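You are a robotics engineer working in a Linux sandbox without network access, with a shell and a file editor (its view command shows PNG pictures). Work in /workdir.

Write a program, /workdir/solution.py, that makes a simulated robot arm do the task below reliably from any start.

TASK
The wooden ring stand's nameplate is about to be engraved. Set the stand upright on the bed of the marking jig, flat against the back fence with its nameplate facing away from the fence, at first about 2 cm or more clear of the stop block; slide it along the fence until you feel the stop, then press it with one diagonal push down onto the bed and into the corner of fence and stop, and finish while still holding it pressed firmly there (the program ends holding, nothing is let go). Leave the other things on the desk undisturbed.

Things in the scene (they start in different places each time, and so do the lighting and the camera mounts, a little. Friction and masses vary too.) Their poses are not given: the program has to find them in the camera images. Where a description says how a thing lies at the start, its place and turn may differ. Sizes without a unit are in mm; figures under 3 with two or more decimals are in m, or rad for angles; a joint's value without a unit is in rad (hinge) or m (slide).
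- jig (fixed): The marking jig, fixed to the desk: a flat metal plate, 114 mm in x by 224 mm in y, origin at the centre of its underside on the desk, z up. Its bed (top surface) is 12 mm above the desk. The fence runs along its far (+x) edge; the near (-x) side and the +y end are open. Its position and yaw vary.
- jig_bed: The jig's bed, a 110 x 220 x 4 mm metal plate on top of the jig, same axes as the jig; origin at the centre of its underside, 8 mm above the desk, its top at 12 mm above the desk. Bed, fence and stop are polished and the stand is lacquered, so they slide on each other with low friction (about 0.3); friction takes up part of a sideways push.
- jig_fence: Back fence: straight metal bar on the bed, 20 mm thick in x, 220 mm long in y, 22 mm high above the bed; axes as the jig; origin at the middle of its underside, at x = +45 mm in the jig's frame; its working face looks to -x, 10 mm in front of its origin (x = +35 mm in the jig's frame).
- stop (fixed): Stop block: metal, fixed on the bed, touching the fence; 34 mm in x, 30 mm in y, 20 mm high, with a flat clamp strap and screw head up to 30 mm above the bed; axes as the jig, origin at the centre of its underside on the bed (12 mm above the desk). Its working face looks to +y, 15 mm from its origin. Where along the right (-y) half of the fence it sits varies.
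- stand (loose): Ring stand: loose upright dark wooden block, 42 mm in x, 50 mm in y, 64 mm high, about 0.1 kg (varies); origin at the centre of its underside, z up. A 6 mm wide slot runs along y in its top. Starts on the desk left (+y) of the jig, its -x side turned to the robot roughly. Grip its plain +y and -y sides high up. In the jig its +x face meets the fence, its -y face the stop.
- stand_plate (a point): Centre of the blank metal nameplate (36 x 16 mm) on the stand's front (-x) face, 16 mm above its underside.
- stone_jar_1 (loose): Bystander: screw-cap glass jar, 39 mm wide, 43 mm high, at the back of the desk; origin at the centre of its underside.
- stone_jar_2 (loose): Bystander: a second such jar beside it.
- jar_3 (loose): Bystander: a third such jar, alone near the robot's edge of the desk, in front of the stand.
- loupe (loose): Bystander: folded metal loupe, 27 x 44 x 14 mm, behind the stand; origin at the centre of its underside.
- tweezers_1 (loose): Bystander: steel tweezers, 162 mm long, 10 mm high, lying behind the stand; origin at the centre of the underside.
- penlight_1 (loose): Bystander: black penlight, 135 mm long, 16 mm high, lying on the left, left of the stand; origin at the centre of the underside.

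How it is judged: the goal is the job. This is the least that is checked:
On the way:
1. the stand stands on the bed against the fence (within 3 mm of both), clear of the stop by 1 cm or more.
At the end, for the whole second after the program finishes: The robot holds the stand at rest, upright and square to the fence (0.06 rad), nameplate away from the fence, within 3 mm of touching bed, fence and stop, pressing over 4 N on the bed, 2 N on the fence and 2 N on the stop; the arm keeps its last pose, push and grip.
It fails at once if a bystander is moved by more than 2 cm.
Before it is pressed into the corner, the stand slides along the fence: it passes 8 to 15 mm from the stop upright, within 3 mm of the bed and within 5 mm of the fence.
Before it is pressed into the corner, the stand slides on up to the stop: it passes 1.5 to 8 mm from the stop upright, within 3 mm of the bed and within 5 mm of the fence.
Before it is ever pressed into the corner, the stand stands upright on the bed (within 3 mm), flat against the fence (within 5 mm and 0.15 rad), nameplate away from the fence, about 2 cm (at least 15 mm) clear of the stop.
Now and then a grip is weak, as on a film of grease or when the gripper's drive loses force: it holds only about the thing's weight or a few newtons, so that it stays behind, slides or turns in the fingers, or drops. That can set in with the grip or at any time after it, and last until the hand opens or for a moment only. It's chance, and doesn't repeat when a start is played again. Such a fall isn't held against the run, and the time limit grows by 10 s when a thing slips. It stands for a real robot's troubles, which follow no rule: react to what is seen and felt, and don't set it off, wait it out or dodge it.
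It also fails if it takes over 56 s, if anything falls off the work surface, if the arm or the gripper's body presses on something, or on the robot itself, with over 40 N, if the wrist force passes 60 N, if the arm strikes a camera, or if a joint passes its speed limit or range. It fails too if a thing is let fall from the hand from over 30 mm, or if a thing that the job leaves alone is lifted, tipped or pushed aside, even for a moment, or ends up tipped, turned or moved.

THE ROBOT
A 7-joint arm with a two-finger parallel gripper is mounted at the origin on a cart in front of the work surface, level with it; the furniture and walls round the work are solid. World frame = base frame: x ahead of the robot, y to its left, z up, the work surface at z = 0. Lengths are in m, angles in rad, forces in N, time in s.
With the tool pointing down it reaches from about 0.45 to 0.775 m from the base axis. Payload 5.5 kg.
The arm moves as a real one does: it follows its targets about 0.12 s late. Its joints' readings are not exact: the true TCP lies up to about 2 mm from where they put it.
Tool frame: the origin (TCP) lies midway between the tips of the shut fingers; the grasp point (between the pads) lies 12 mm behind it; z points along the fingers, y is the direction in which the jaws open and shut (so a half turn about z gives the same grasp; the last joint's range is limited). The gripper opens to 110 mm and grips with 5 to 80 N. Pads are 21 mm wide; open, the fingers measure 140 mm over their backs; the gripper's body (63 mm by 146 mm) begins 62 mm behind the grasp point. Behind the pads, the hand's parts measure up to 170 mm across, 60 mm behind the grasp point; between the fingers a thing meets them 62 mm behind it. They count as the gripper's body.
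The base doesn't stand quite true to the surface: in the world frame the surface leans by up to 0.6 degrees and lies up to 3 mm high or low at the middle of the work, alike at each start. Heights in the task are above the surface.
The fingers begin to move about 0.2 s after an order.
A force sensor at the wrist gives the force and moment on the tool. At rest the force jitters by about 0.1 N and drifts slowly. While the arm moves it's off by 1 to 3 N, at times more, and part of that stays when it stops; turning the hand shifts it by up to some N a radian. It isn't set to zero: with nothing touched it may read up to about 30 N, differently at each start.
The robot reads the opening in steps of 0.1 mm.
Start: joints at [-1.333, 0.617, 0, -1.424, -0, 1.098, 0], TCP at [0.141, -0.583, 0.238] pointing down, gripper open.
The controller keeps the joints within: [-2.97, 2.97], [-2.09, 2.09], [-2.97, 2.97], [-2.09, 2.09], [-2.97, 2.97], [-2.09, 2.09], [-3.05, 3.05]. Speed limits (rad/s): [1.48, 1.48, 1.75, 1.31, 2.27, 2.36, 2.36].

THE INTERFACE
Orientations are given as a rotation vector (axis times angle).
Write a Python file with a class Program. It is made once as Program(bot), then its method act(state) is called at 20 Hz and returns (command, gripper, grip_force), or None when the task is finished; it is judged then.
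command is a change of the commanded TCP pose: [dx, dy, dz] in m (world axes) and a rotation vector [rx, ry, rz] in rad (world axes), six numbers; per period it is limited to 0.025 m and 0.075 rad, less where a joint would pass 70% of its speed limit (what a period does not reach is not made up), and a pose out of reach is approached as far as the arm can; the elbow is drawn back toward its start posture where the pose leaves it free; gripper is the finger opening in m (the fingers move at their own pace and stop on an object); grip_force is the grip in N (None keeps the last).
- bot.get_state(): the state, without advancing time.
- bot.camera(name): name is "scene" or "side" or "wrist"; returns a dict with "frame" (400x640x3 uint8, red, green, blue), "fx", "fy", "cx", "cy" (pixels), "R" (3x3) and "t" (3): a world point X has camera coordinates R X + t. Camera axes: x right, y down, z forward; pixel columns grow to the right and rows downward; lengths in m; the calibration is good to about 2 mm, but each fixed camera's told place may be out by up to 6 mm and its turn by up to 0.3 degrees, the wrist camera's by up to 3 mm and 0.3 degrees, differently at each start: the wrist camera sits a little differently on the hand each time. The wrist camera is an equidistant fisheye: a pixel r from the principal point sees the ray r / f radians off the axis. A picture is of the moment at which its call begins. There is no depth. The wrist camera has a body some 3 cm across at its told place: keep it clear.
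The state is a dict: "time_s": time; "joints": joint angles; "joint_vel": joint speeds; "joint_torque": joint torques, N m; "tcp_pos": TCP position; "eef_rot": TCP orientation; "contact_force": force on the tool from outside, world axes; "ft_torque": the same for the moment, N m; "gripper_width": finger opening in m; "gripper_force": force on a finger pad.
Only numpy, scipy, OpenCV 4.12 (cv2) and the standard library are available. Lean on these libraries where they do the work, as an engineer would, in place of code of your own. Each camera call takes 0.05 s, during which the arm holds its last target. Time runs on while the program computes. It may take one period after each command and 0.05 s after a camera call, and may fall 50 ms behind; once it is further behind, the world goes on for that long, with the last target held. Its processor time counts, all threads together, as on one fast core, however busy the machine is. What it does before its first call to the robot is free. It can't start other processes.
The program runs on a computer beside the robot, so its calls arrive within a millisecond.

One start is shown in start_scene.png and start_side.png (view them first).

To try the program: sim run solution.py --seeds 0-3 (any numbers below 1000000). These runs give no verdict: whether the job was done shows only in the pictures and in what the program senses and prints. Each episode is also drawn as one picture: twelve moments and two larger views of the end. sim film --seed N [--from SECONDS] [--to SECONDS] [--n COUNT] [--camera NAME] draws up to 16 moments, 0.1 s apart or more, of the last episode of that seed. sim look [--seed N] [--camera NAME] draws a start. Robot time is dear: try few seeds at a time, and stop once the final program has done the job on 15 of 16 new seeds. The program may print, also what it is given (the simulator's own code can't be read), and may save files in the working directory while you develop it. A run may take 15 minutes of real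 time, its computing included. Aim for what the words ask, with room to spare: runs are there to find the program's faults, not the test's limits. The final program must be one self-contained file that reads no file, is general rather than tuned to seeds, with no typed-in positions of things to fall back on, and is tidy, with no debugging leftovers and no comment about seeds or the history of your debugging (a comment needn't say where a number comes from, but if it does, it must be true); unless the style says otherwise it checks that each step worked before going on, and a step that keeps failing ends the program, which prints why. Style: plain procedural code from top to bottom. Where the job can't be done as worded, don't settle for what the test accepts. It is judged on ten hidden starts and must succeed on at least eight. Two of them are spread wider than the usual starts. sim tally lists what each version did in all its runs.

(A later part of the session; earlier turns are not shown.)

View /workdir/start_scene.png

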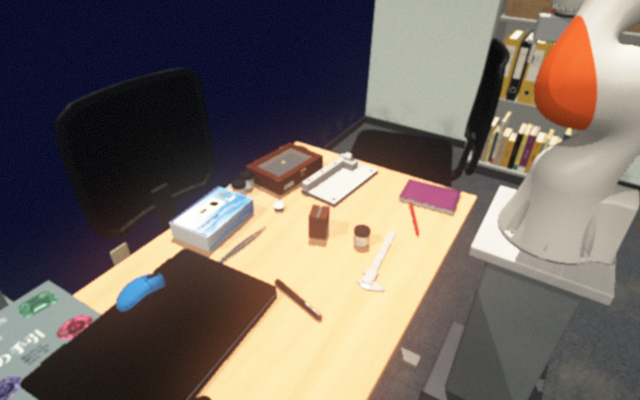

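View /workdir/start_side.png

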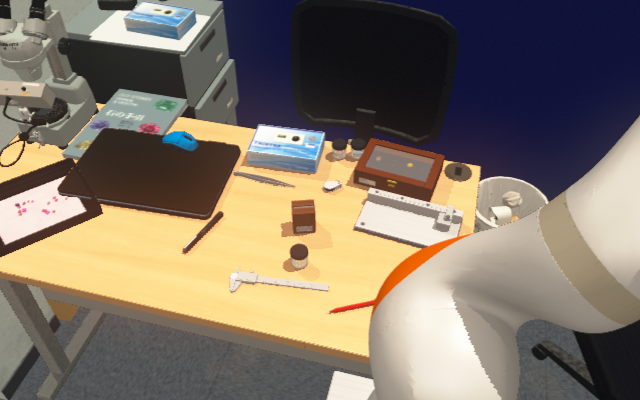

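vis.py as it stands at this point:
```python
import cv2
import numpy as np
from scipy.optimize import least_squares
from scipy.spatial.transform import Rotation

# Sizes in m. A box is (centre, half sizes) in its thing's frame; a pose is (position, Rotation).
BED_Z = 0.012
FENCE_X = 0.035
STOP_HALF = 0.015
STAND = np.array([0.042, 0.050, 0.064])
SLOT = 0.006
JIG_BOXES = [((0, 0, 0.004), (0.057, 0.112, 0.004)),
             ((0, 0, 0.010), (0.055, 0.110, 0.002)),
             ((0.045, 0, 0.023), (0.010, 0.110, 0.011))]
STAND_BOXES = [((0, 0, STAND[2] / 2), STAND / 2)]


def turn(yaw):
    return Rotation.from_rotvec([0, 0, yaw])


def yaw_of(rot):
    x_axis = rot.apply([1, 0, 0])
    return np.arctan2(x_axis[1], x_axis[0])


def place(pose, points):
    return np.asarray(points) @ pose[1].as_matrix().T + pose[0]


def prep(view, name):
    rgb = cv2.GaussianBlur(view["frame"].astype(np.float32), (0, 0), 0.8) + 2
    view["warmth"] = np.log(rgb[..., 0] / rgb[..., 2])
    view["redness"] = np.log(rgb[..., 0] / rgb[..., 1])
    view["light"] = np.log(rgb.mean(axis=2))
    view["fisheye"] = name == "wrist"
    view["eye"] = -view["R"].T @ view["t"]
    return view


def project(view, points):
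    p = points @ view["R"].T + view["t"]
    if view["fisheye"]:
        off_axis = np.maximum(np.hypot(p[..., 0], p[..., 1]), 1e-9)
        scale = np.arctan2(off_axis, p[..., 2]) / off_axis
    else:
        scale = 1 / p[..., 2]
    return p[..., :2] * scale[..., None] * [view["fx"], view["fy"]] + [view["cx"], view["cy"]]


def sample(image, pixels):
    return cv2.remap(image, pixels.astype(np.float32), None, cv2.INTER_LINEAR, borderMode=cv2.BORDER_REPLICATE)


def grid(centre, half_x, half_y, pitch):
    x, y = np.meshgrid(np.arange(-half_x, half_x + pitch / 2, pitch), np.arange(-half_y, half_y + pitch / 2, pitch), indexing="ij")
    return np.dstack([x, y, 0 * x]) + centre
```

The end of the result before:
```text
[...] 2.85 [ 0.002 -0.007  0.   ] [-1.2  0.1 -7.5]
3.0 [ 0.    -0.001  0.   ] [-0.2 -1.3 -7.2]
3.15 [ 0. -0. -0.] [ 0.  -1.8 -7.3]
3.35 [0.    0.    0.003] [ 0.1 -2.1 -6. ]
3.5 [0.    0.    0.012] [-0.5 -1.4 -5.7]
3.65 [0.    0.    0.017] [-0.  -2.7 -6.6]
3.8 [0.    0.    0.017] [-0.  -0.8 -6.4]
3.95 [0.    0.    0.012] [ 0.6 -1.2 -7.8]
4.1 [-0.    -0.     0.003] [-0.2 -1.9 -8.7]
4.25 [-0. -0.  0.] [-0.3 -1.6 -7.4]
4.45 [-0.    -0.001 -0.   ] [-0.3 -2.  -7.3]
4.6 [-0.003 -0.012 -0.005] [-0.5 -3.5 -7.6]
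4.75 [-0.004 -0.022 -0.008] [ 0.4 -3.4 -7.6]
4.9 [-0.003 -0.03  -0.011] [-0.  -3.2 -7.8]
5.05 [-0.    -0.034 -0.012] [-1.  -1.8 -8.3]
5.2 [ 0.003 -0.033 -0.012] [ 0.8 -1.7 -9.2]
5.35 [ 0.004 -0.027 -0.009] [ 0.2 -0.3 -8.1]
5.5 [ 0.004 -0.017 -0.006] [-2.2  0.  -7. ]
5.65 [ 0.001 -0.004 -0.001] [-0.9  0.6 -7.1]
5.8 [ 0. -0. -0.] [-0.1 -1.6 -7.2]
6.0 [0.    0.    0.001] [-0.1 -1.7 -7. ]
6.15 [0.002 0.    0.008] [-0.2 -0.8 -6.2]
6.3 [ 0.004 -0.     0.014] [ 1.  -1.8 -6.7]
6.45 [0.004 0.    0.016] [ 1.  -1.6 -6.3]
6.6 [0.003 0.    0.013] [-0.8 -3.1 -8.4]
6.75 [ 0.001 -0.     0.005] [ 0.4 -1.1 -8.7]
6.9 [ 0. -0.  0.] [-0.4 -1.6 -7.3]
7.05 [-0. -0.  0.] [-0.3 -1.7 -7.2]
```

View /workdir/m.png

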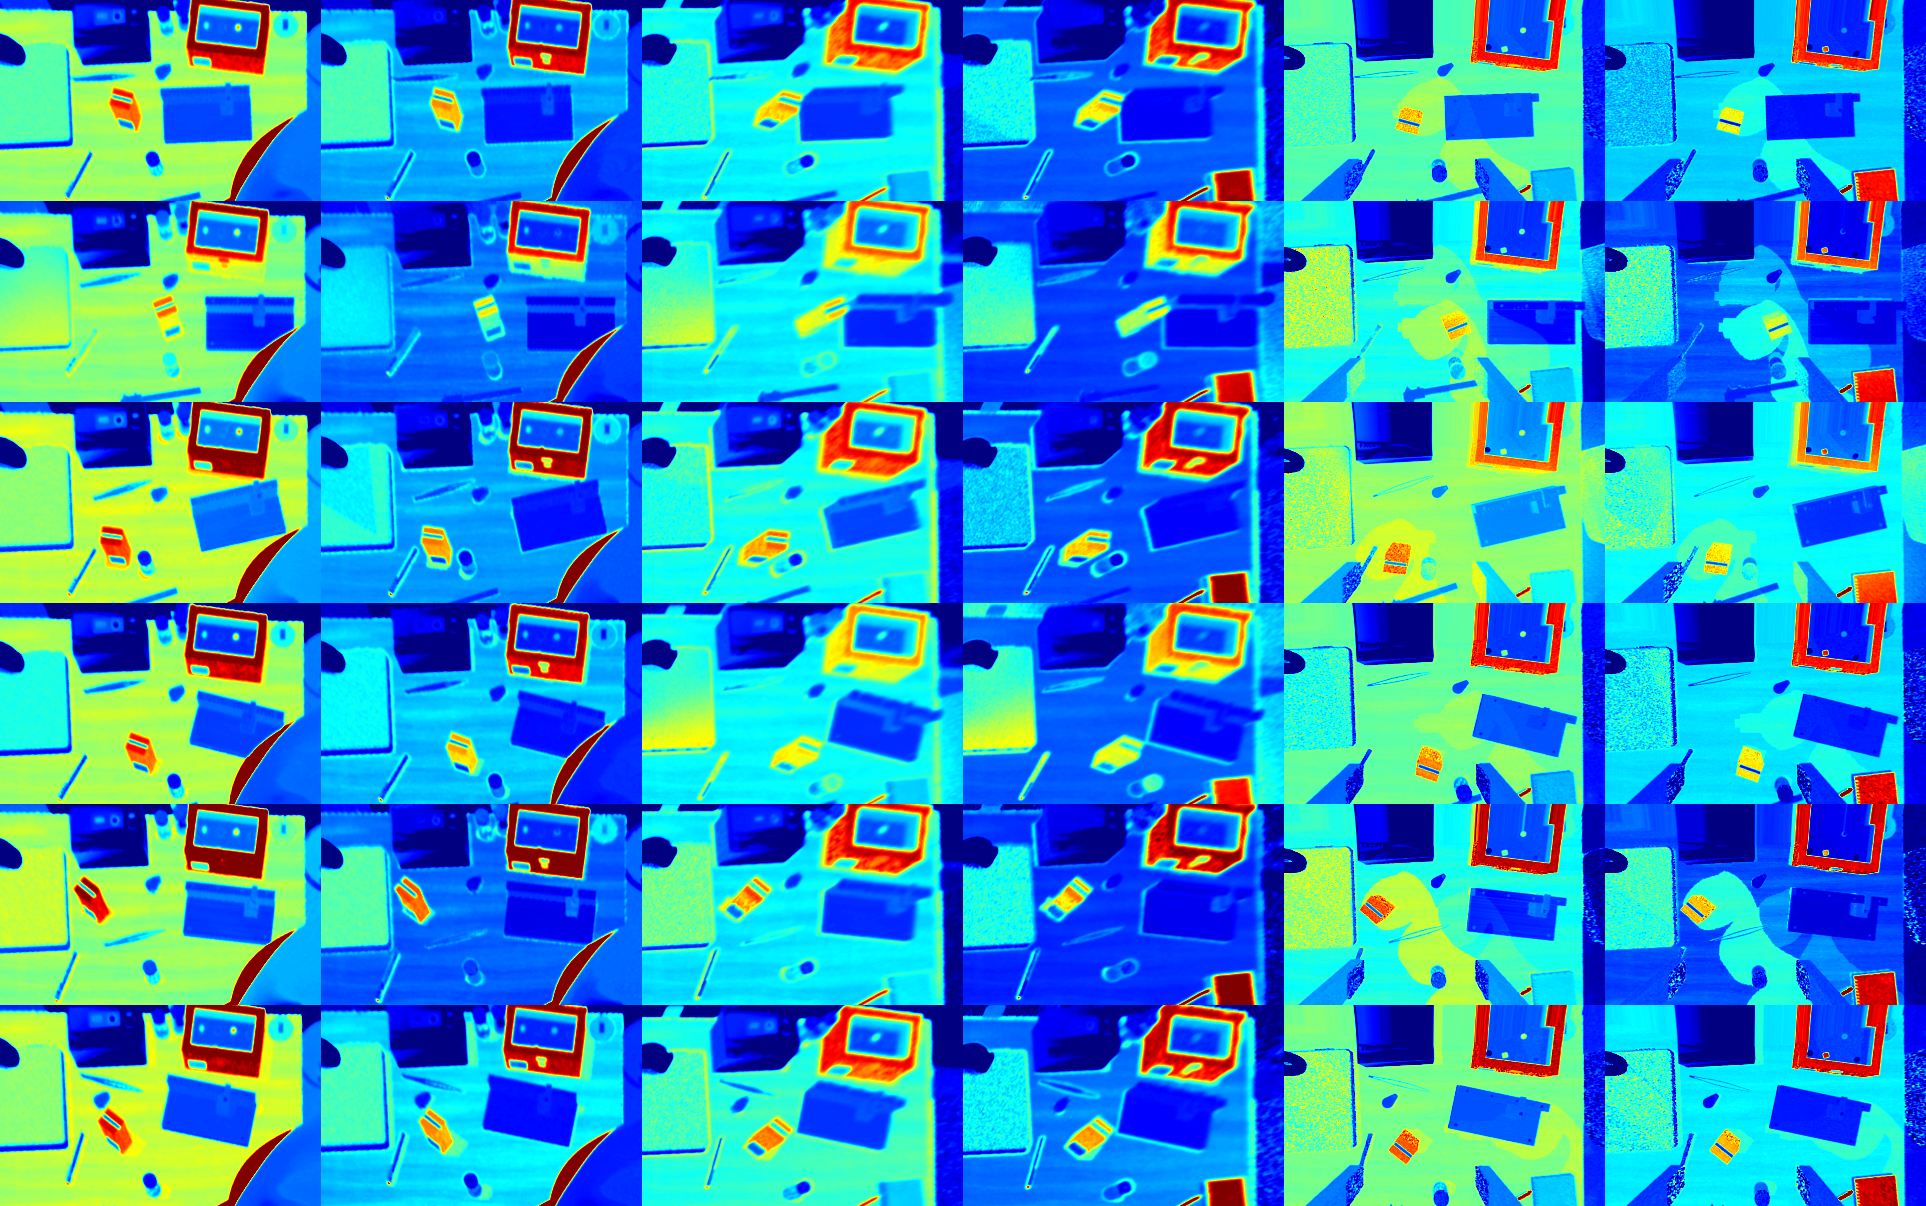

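```bash
cd /workdir; cat >> vis.py <<'E'


def unrolled(view, feature, points):
    return sample(view[feature], project(view, points))


def peak(score, points):
    at = np.unravel_index(np.argmax(score), score.shape)
    return score[at], points[at]


def desk_grid(z):
    points = grid([0.55, 0.1, z], 0.30, 0.55, 0.005)
    reach = np.hypot(points[..., 0], points[..., 1])
    return points, (reach > 0.40) & (reach < 0.82)


def desk_colour(view, feature):
    """The desk is the commonest bright, warm thing within reach."""
    points, reachable = desk_grid(0.0)
    warm = unrolled(view, "warmth", points) > 0.2
    bright = unrolled(view, "light", points) > np.log(90)
    return np.median(unrolled(view, feature, points)[reachable & warm & bright])


def spot_jig(views):
    """Rough pose of the jig: a bright grey rectangle of its size with warm desk round it."""
    points, reachable = desk_grid(BED_Z)
    metal = 0
    for view in views:
        warmth = unrolled(view, "warmth", points)
        grey = (np.abs(warmth) < 0.6 * desk_colour(view, "warmth")) & (unrolled(view, "light", points) > np.log(110))
        metal = metal + grey.astype(np.float32) / len(views)
    found = []
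    for yaw in np.arange(-0.8, 0.81, 0.08):
        local = np.abs(grid([0, 0, 0], 0.16, 0.16, 0.005) @ turn(yaw).as_matrix())
        outside = np.maximum(local[..., 0] - 0.057, local[..., 1] - 0.112)
        inner, ring = outside < 0, (outside > 0.005) & (outside < 0.03)
        score = cv2.filter2D(metal, -1, inner / inner.sum() - ring / ring.sum())
        found.append((*peak(score * reachable, points), yaw))
    score, point, yaw = max(found, key=lambda f: f[0])
    return score, (point - [0, 0, BED_Z], turn(yaw))


def spot_stand(views):
    """Rough place of the stand: a small red-brown thing at the same spot in all views."""
    points, reachable = desk_grid(0.035)
    radius = np.linalg.norm(grid([0, 0, 0], 0.08, 0.08, 0.005), axis=2)
    core, ring = radius < 0.02, (radius > 0.045) & (radius < 0.08)
    scores = []
    for view in views:
        wood = np.clip((unrolled(view, "redness", points) - desk_colour(view, "redness")) / 0.2, 0, 1)
        scores.append(cv2.filter2D(wood, -1, core / core.sum() - 2 * ring / ring.sum()))
    score, point = peak(np.min(scores, axis=0) * reachable, points)
    return score, point * [1, 1, 0]


def outline(view, pose, boxes):
    """Points on the outline of a set of boxes (thing's frame), each with its outward normal in the picture."""
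    eye = pose[1].inv().apply(view["eye"] - pose[0])
    points, normals = [], []
    for box in boxes:
        centre, half = np.array(box)
        middle = project(view, place(pose, centre))
        for along in range(3):
            a, b = (along + 1) % 3, (along + 2) % 3
            for side_a, side_b in ((1, 1), (1, -1), (-1, 1), (-1, -1)):
                seen_a, seen_b = side_a * (eye - centre)[a] > half[a], side_b * (eye - centre)[b] > half[b]
                if seen_a == seen_b or half[along] < 0.008:
                    continue
                edge = np.zeros((int(half[along] / 0.002), 3))
                edge[:, along] = np.linspace(0.003 - half[along], half[along] - 0.003, len(edge))
                edge[:, a], edge[:, b] = side_a * half[a], side_b * half[b]
                edge += centre
                pixels = project(view, place(pose, edge))
                normal = np.gradient(pixels, axis=0)[:, ::-1] * [1, -1]
                normal *= np.sign(np.sum(normal * (pixels - middle), axis=1))[:, None]
                free = np.ones(len(edge), bool)
                for other in boxes:
                    if other is not box:
                        ends = (np.array(other[0]) + np.outer([-1, 1], other[1]) - eye)[:, None] / (edge - eye)
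                        free &= ends.min(axis=0).max(axis=1) > ends.max(axis=0).min(axis=1)
                points.append(edge[free])
                normals.append((normal / np.linalg.norm(normal, axis=1, keepdims=True))[free])
    return np.vstack(points), np.vstack(normals)


def find_edges(view, pixels, normals, feature, sign, reach):
    """The steepest outward change (of the given sign) of a colour feature along each normal, and its steepness."""
    offsets = np.arange(-reach - 1, reach + 1.1, 0.5)
    line = pixels[:, None] + offsets[:, None] * normals[:, None]
    aside = normals[:, None, ::-1] * [1, -1]
    profile = np.mean([sample(view[feature], line + k * aside) for k in (-1.5, 0, 1.5)], axis=0)
    slope = sign * (profile[:, 4:] - profile[:, :-4])
    best = slope.argmax(axis=1)
    weight = np.maximum(slope - 0.6 * slope.max(axis=1, keepdims=True), 1e-9) * (np.abs(np.arange(slope.shape[1]) - best[:, None]) < 5)
    shift = weight @ offsets[2:-2] / weight.sum(axis=1)
    return pixels + shift[:, None] * normals, slope.max(axis=1)


def fit_outline(views, pose, boxes, feature, sign, freedoms, reaches=(10, 5, 3)):
    """Move the pose along the given freedoms (x y z rx ry rz) until its outline lies on the edges seen.
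    Returns the pose and the share of the outline that found its edge."""
    def moved(x):
        change = x @ np.eye(6)[freedoms]
        return pose[0] + change[:3] * 0.001, Rotation.from_rotvec(change[3:] * 0.01) * pose[1]

    def misfit(x):
        trial = moved(x)
        return np.concatenate([np.sum((project(v, place(trial, p)) - e) * n, axis=1) for v, p, n, e in matches])

    for reach in reaches:
        matches, total = [], 0
        for view in views:
            points, normals = outline(view, pose, boxes)
            edges, steepness = find_edges(view, project(view, place(pose, points)), normals, feature, sign, reach)
            clear = steepness > 0.06
            matches.append((view, points[clear], normals[clear], edges[clear]))
            total += len(points)
        if sum(len(m[1]) for m in matches) < 12:
            return pose, 0.0
        result = least_squares(misfit, np.zeros(len(freedoms)), loss="cauchy", f_scale=reach / 4, max_nfev=12)
        pose = moved(result.x)
    return pose, np.sum(np.abs(result.fun) < 1.2) / total


def find_slot(view, near, radius):
    """Rough pose of an upright stand, from the grey slot between the two wooden halves of its top."""
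    points = grid(near + [0, 0, STAND[2]], radius + 0.035, radius + 0.035, 0.0015)
    wood = np.clip((unrolled(view, "redness", points) - desk_colour(view, "redness")) / 0.2, 0, 1)
    found = []
    for yaw in np.arange(-np.pi / 2, np.pi / 2, np.pi / 24):
        local = np.abs(grid([0, 0, 0], 0.036, 0.036, 0.0015) @ turn(yaw).as_matrix())
        top = np.all(local < STAND / 2, axis=2)
        slot = top & (local[..., 0] < SLOT / 2)
        halves = top & ~slot
        score = cv2.filter2D(wood, -1, halves / halves.sum() - slot / slot.sum(), borderType=cv2.BORDER_CONSTANT)
        found.append((*peak(score, points), yaw))
    score, point, yaw = max(found, key=lambda f: f[0])
    return score, (point - [0, 0, STAND[2]], turn(yaw))
E
cat > t2.py <<'E'
from vis import *
import pickle,glob,time
def draw(v,pose,boxes):
    I=cv2.resize(v['frame'][...,::-1],None,fx=2,fy=2,interpolation=cv2.INTER_CUBIC)
    p,n=outline(v,pose,boxes)
    for u in project(v,place(pose,p)): cv2.circle(I,tuple(np.round(u*2+.5).astype(int)),1,(0,255,0),-1)
    return I
def f(p): return (p[0]*1000).round(1),round(yaw_of(p[1]),3)
rows=[]
for n in sorted(glob.glob('data/v_*')):
    D=pickle.load(open(n,'rb')); t=time.process_time()
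    F=[prep(D['fixed'][k],k) for k in ('side','scene')]; W=[prep(w[1],'wrist') for w in D['w']]
    sj,j=spot_jig(F); ss,s=spot_stand(F); print(n,'coarse',round(sj,2),f(j),round(ss,2),s,time.process_time()-t)
    for v in W[:3]:
        t=time.process_time();jj,q=fit_outline([v],j,JIG_BOXES,'warmth',1,[0,1,2,5],(20,10,5,3)); print('  jig',f(jj),round(q,2),round(time.process_time()-t,2))
        if v is W[1]: J=jj
    for v in W[2:]:
        t=time.process_time();sc,p=find_slot(v,s,0.03); pp,q=fit_outline([v],p,STAND_BOXES,'redness',-1,[0,1,5],(6,3,3)); p2,q2=fit_outline([v],p,STAND_BOXES,'redness',-1,[0,1,2,5],(6,3,3));print('  stand',round(sc,2),f(p),f(pp),round(q,2),f(p2),round(q2,2),round(time.process_time()-t,2))
    o=[sample(W[1]['frame'],project(W[1],place(J,grid([0,0,z],0.07,0.125,0.0005))))[::-1,::-1,::-1] for z in (0.032,0.042)]
    I=draw(W[3],pp,STAND_BOXES); c=(project(W[3],pp[0]+[0,0,.03])*2).astype(int)
    I=cv2.getRectSubPix(I,(281,281),tuple(map(float,c)))
    rows.append(np.hstack(o+[I,cv2.resize(draw(W[1],J,JIG_BOXES)[100:662,100:1100],None,fx=.5,fy=.5)]))
cv2.imwrite('m.png',np.vstack(rows))
E
python3 t2.py
```

View /workdir/m.png

```text
data/v_119575.pkl coarse 0.86 (array([520., 190.,   0.]), np.float64(-0.0)) 0.66 [0.51  0.375 0.   ] 0.13967964000000022
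  jig (array([508.8, 187.2,  -2.2]), np.float64(0.041)) 1.0 0.02
  jig (array([509. , 186.8,  -1.4]), np.float64(0.04)) 0.99 0.02
  jig (array([508.2, 184.7,  -5.1]), np.float64(0.042)) 1.0 0.03
  stand 0.91 (array([508., 382.,   0.]), np.float64(-0.262)) (array([505.4, 382. ,   0. ]), np.float64(-0.213)) 0.74 (array([503.8, 383.6, -12.9]), np.float64(-0.261)) 0.97 0.08
  stand 0.92 (array([508., 382.,   0.]), np.float64(-0.262)) (array([505.6, 382.2,   0. ]), np.float64(-0.255)) 0.8 (array([505.2, 382.3,  -7.7]), np.float64(-0.262)) 1.0 0.08
data/v_120378.pkl coarse 0.81 (array([500.,  80.,   0.]), np.float64(-0.0)) 0.61 [0.495 0.29  0.   ] 0.14599840800000008
  jig (array([494.3,  76.7,  -7.7]), np.float64(-0.001)) 0.98 0.03
  jig (array([494.3,  76.4,  -6.6]), np.float64(-0.002)) 0.93 0.02
  jig (array([494.2,  71.9, -10.2]), np.float64(-0.001)) 1.0 0.02
  stand 0.77 (array([499. , 280.5,   0. ]), np.float64(0.393)) (array([500.1, 278.8,   0. ]), np.float64(0.375)) 0.46 (array([496. , 275.7, -12.6]), np.float64(0.38)) 0.72 0.05
  stand 0.78 (array([500.5, 277.5,   0. ]), np.float64(0.393)) (array([497.7, 277.8,   0. ]), np.float64(0.38)) 0.54 (array([496.3, 274.8, -11.2]), np.float64(0.38)) 0.96 0.06
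data/v_129377.pkl coarse 0.86 (array([520., 115.,   0.]), np.float64(0.24)) 0.54 [0.425 0.405 0.   ] 0.10826704599999992
  jig (array([513.5, 111.9,  -4.5]), np.float64(0.226)) 1.0 0.02
  jig (array([513.7, 111.8,  -3.3]), np.float64(0.225)) 0.99 0.02
  jig (array([512.9, 107.6,  -7.5]), np.float64(0.228)) 1.0 0.02
  stand 0.91 (array([424.5, 410.5,   0. ]), np.float64(-0.131)) (array([423.2, 410.3,   0. ]), np.float64(-0.209)) 0.71 (array([417.2, 413.5, -13.2]), np.float64(-0.136)) 0.97 0.05
  stand 0.86 (array([424.5, 410.5,   0. ]), np.float64(-0.131)) (array([422.2, 409.9,   0. ]), np.float64(-0.159)) 0.72 (array([418.5, 411.4,  -8.3]), np.float64(-0.122)) 0.93 0.07
data/v_139390.pkl coarse 0.73 (array([495., 110.,   0.]), np.float64(-0.16)) 0.68 [0.41 0.34 0.  ] 0.16123497799999997
  jig (array([492.3, 106.7,  -3.4]), np.float64(-0.24)) 1.0 0.02
  jig (array([492.4, 106.2,  -2.5]), np.float64(-0.24)) 0.98 0.02
  jig (array([492.6, 103.4,  -5.3]), np.float64(-0.241)) 0.98 0.02
  stand 0.88 (array([414., 338.,   0.]), np.float64(-0.393)) (array([413. , 339.6,   0. ]), np.float64(-0.262)) 0.66 (array([406.5, 339.2, -13.3]), np.float64(-0.34)) 0.93 0.05
  stand 0.87 (array([415.5, 339.5,   0. ]), np.float64(-0.393)) (array([412.8, 338.6,   0. ]), np.float64(-0.271)) 0.66 (array([408.7, 337.5,  -8.2]), np.float64(-0.343)) 0.99 0.06
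data/v_143832.pkl coarse 0.78 (array([530., 130.,   0.]), np.float64(-0.08)) 0.6 [0.535 0.455 0.   ] 0.13084958400000035
  jig (array([524.6, 126.5,  -6.5]), np.float64(-0.111)) 0.98 0.03
  jig (array([524.6, 126.4,  -5.4]), np.float64(-0.111)) 0.98 0.02
  jig (array([523.8, 122.7,  -7.9]), np.float64(-0.109)) 0.98 0.02
  stand 0.77 (array([543.5, 456. ,   0. ]), np.float64(-0.654)) (array([541.5, 458.6,   0. ]), np.float64(-0.798)) 0.58 (array([540.8, 463.5, -17.1]), np.float64(-0.702)) 0.97 0.05
  stand 0.8 (array([543.5, 456. ,   0. ]), np.float64(-0.654)) (array([542.7, 459.6,   0. ]), np.float64(-0.69)) 0.61 (array([542.2, 462.2, -11.8]), np.float64(-0.698)) 1.0 0.05
data/v_145917.pkl coarse 0.8 (array([535., 180.,   0.]), np.float64(-0.24)) 0.68 [0.455 0.395 0.   ] 0.11193678400000007
  jig (array([523.9, 170.6,  -4.6]), np.float64(-0.208)) 1.0 0.02
  jig (array([523.9, 170.6,  -3.8]), np.float64(-0.208)) 0.99 0.04
  jig (array([523.5, 168.1,  -4.7]), np.float64(-0.207)) 0.98 0.04
  stand 0.91 (array([460.5, 394.5,   0. ]), np.float64(-0.654)) (array([458.6, 395.4,   0. ]), np.float64(-0.608)) 0.74 (array([452.9, 397.2, -15.7]), np.float64(-0.684)) 0.99 0.06
  stand 0.9 (array([460.5, 393. ,   0. ]), np.float64(-0.654)) (array([458.7, 395.1,   0. ]), np.float64(-0.595)) 0.62 (array([454.9, 395.4, -10.6]), np.float64(-0.675)) 0.99 0.05
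```

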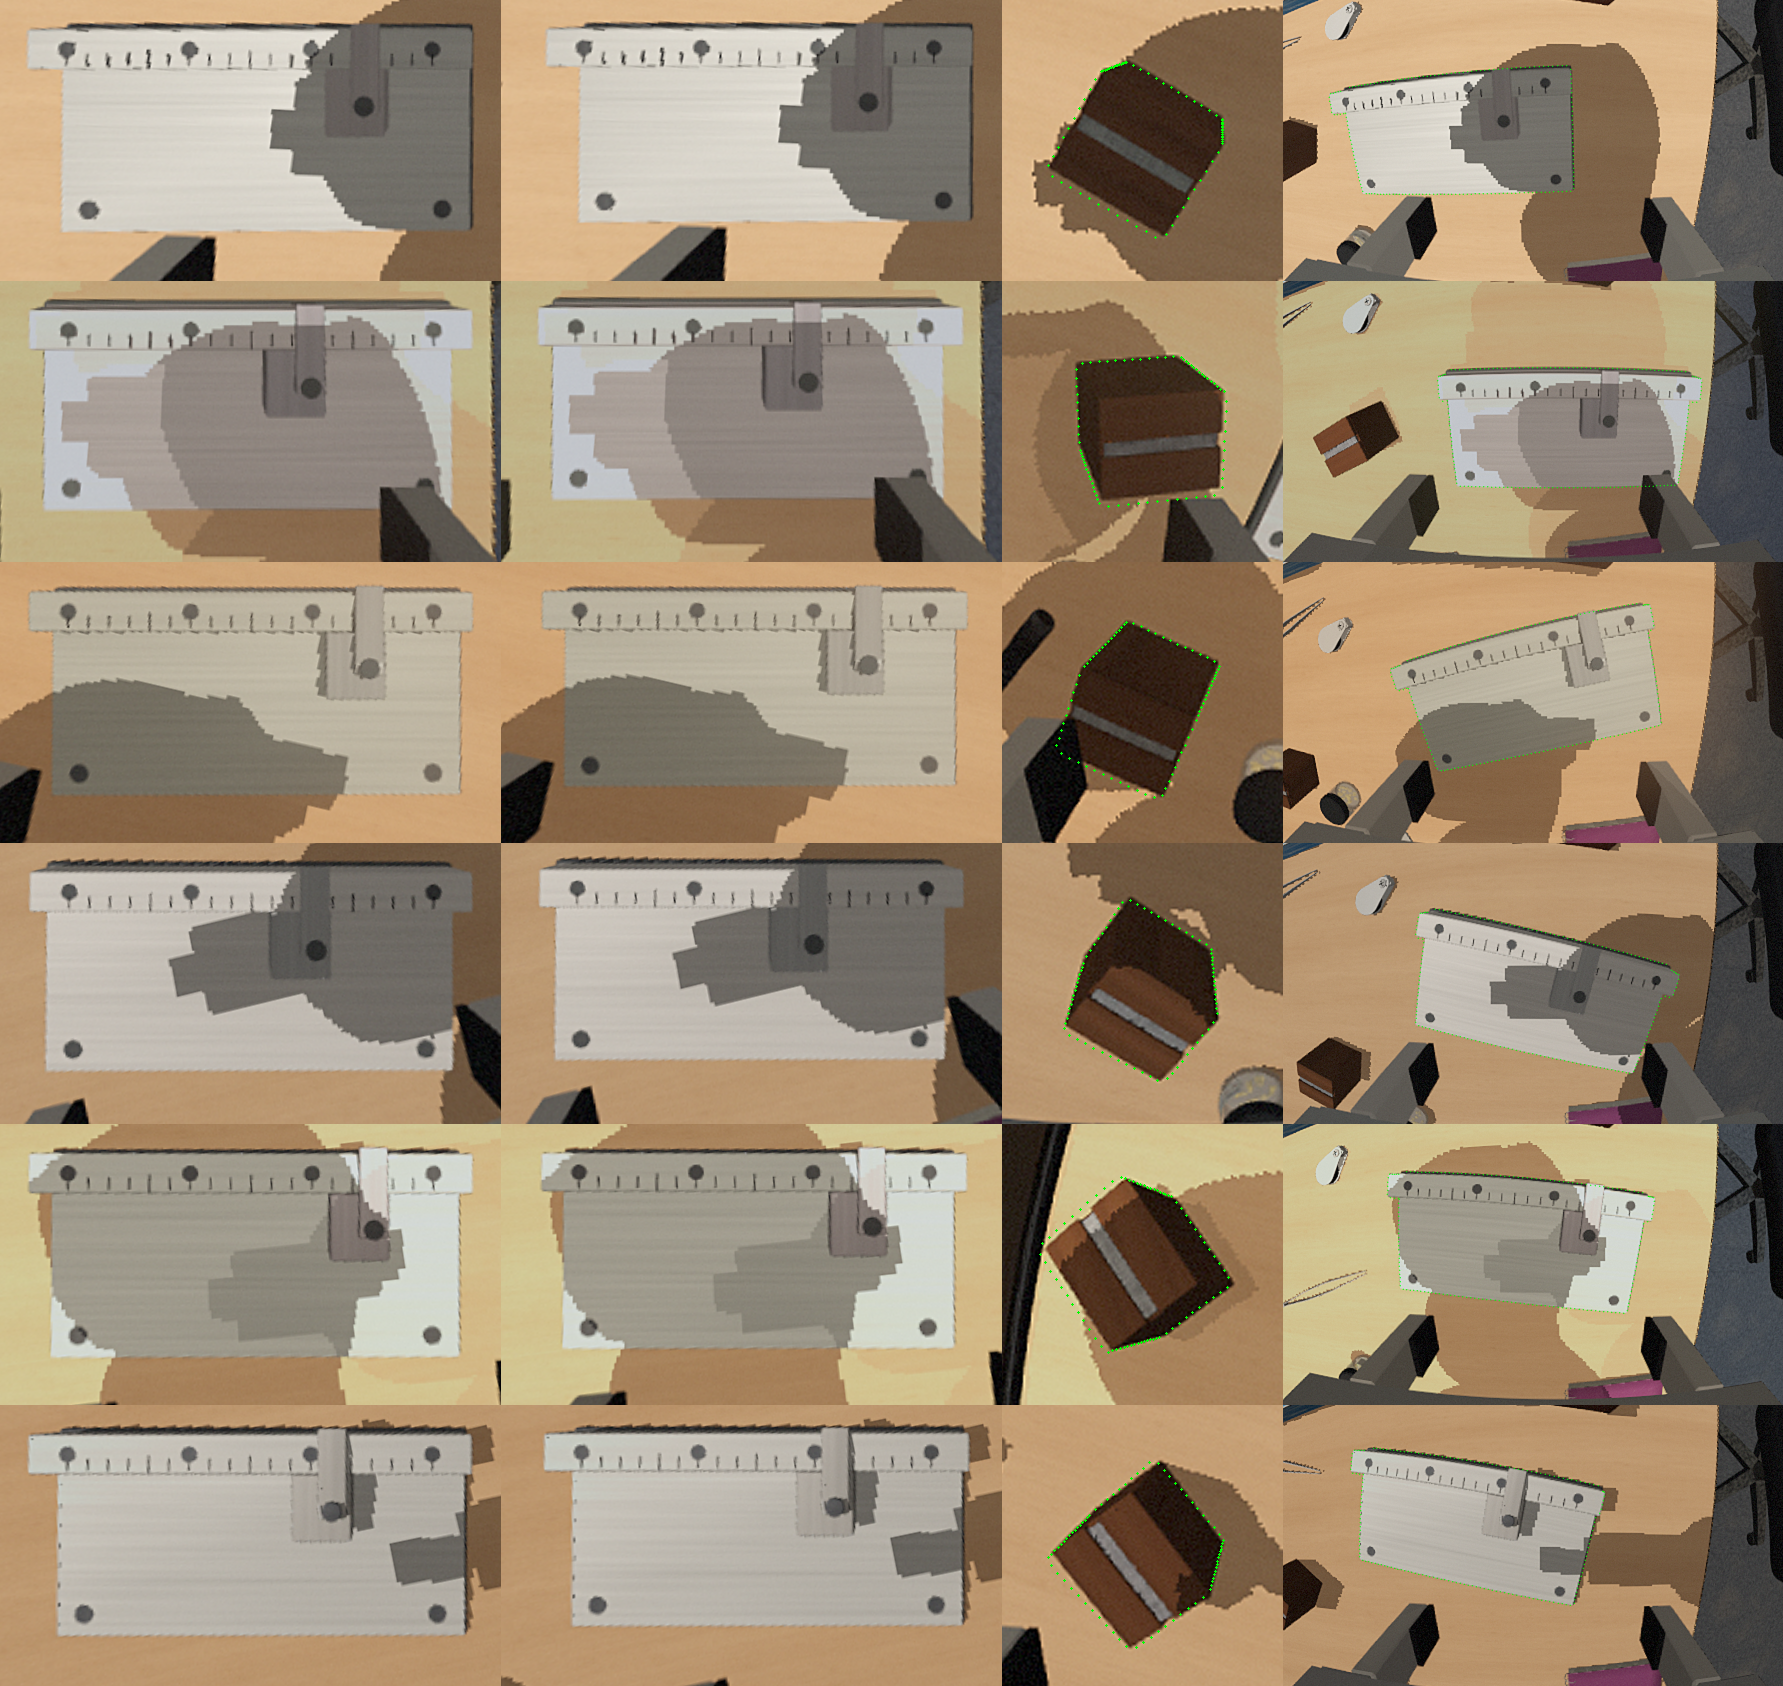

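```bash
cd /workdir; python3 - <<'E'
s=open('vis.py').read()
s=s.replace('''    view["fisheye"]''','''    view["green"] = rgb[..., 1] / 100
    view["yellow"] = (rgb[..., 0] - rgb[..., 2]) / 100
    view["fisheye"]''')
s+='''

def fit_jig(view, pose):
    pose, _ = fit_outline([view], pose, JIG_BOXES, "warmth", 1, [0, 1, 2, 5], (20, 10, 5))
    return fit_outline([view], pose, JIG_BOXES, "yellow", 1, [0, 1, 2, 5], (2,))


def fit_stand(views, pose, freedoms):
    pose, _ = fit_outline(views, pose, STAND_BOXES, "redness", -1, freedoms, (8, 4))
    return fit_outline(views, pose, STAND_BOXES, "green", 1, freedoms, (2, 2))


def find_stop(view, jig):
    """The y of the stop's working face in the jig's frame, from the dark round screw head on top of it."""
    centres = grid([0.018, -0.05, BED_Z + 0.030], 0.003, 0.06, 0.001).reshape(-1, 3)
    angles = np.linspace(0, 2 * np.pi, 16, endpoint=False)
    spokes = np.column_stack([np.cos(angles), np.sin(angles), 0 * angles])
    inside, outside = (unrolled(view, "light", place(jig, centres[:, None] + r * spokes)) for r in (0.003, 0.0065))
    score, centre = peak(np.percentile(outside - inside, 25, axis=1), centres)
    return score, centre[1] + 0.006 + STOP_HALF
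'''
open('vis.py','w').write(s)
E
cat > t3.py <<'E'
from vis import *
import pickle,glob,time
def f(p): return (p[0]*1000).round(1),round(yaw_of(p[1]),3)
for n in sorted(glob.glob('data/v_*')):
    D=pickle.load(open(n,'rb')); t=time.process_time()
    F=[prep(D['fixed'][k],k) for k in ('side','scene')]; W=[prep(w[1],'wrist') for w in D['w']]
    sj,j=spot_jig(F); ss,s=spot_stand(F); print(n)
    for v in W[:3]:
        jj,q=fit_jig(v,j); print('  jig',f(jj),round(q,2),np.round(find_stop(v,jj),4))
    for v in W[2:]:
        sc,p=find_slot(v,s,0.03); p2,q2=fit_stand([v],p,[0,1,2,5]);print('  stand',f(p2),round(q2,2))
    p2,q2=fit_stand(W[1:],p,[0,1,2,5]);print('  stand3',f(p2),round(q2,2))
E
python3 t3.py | sed 's/np.float64//g;s/array//g'
```

```text
data/v_119575.pkl
  jig (([509.3, 186.8,  -1.4]), (0.041)) 1.0 [ 0.5826 -0.037 ]
  jig (([509.4, 186.4,  -0.9]), (0.04)) 1.0 [ 0.6404 -0.037 ]
  jig (([508.7, 185.4,  -4.1]), (0.042)) 1.0 [ 0.5476 -0.036 ]
  stand (([505.4, 382.6,  -5.8]), (-0.262)) 1.0
  stand (([506.1, 382.1,  -4.2]), (-0.262)) 0.99
  stand3 (([506.4, 382. ,  -0.6]), (-0.256)) 0.79
data/v_120378.pkl
  jig (([494.6,  76.7,  -7.5]), (-0.001)) 0.99 [ 0.4402 -0.008 ]
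  jig (([494.7,  76.4,  -6.4]), (-0.002)) 0.94 [ 0.5087 -0.008 ]
  jig (([494.9,  73.6,  -8.9]), (-0.001)) 0.99 [ 0.4784 -0.006 ]
  stand (([497. , 276.9,  -7.7]), (0.379)) 1.0
  stand (([497.1, 276.1,  -8.1]), (0.389)) 1.0
  stand3 (([497.8, 277.6,  -4. ]), (0.383)) 0.95
data/v_129377.pkl
  jig (([513.8, 111.8,  -3.6]), (0.226)) 1.0 [ 0.331 -0.037]
  jig (([514. , 111.7,  -3. ]), (0.225)) 1.0 [ 0.3821 -0.038 ]
  jig (([513.4, 109.5,  -5.7]), (0.227)) 1.0 [ 0.3891 -0.036 ]
  stand (([420.9, 411.7,  -5.5]), (-0.131)) 1.0
  stand (([421. , 410.5,  -3.7]), (-0.123)) 0.91
  stand3 (([423.3, 410.1,   1.2]), (-0.149)) 0.81
data/v_139390.pkl
  jig (([492.7, 106.6,  -3.1]), (-0.24)) 1.0 [ 0.6355 -0.01  ]
  jig (([492.7, 106.2,  -2.4]), (-0.241)) 1.0 [ 0.6904 -0.011 ]
  jig (([492.8, 104.2,  -4.4]), (-0.241)) 0.98 [ 0.6135 -0.007 ]
  stand (([410.7, 339.3,  -5.5]), (-0.346)) 1.0
  stand (([411.3, 338. ,  -4.1]), (-0.343)) 1.0
  stand3 (([414. , 339.2,   1. ]), (-0.316)) 0.87
data/v_143832.pkl
  jig (([524.9, 126.4,  -5.8]), (-0.111)) 1.0 [ 0.6277 -0.04  ]
  jig (([525. , 126.4,  -5. ]), (-0.111)) 1.0 [ 0.747 -0.04 ]
  jig (([523.9, 123.8,  -7.2]), (-0.109)) 0.98 [ 0.5982 -0.037 ]
  stand (([541.7, 459.9,  -8.3]), (-0.708)) 1.0
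  stand (([542.5, 460.1,  -7.1]), (-0.7)) 1.0
  stand3 (([542.4, 459.6,  -6.1]), (-0.702)) 0.75
data/v_145917.pkl
  jig (([524.3, 169.9,  -3.5]), (-0.207)) 1.0 [ 0.5076 -0.021 ]
  jig (([524.3, 170.2,  -3.2]), (-0.208)) 1.0 [ 0.5283 -0.02  ]
  jig (([523.5, 168.8,  -4.1]), (-0.207)) 0.98 [ 0.6422 -0.019 ]
  stand (([456.4, 395.6,  -7.1]), (-0.68)) 1.0
  stand (([457.3, 394.7,  -5.6]), (-0.675)) 1.0
  stand3 (([458.9, 394.7,  -0.9]), (-0.647)) 0.82
```

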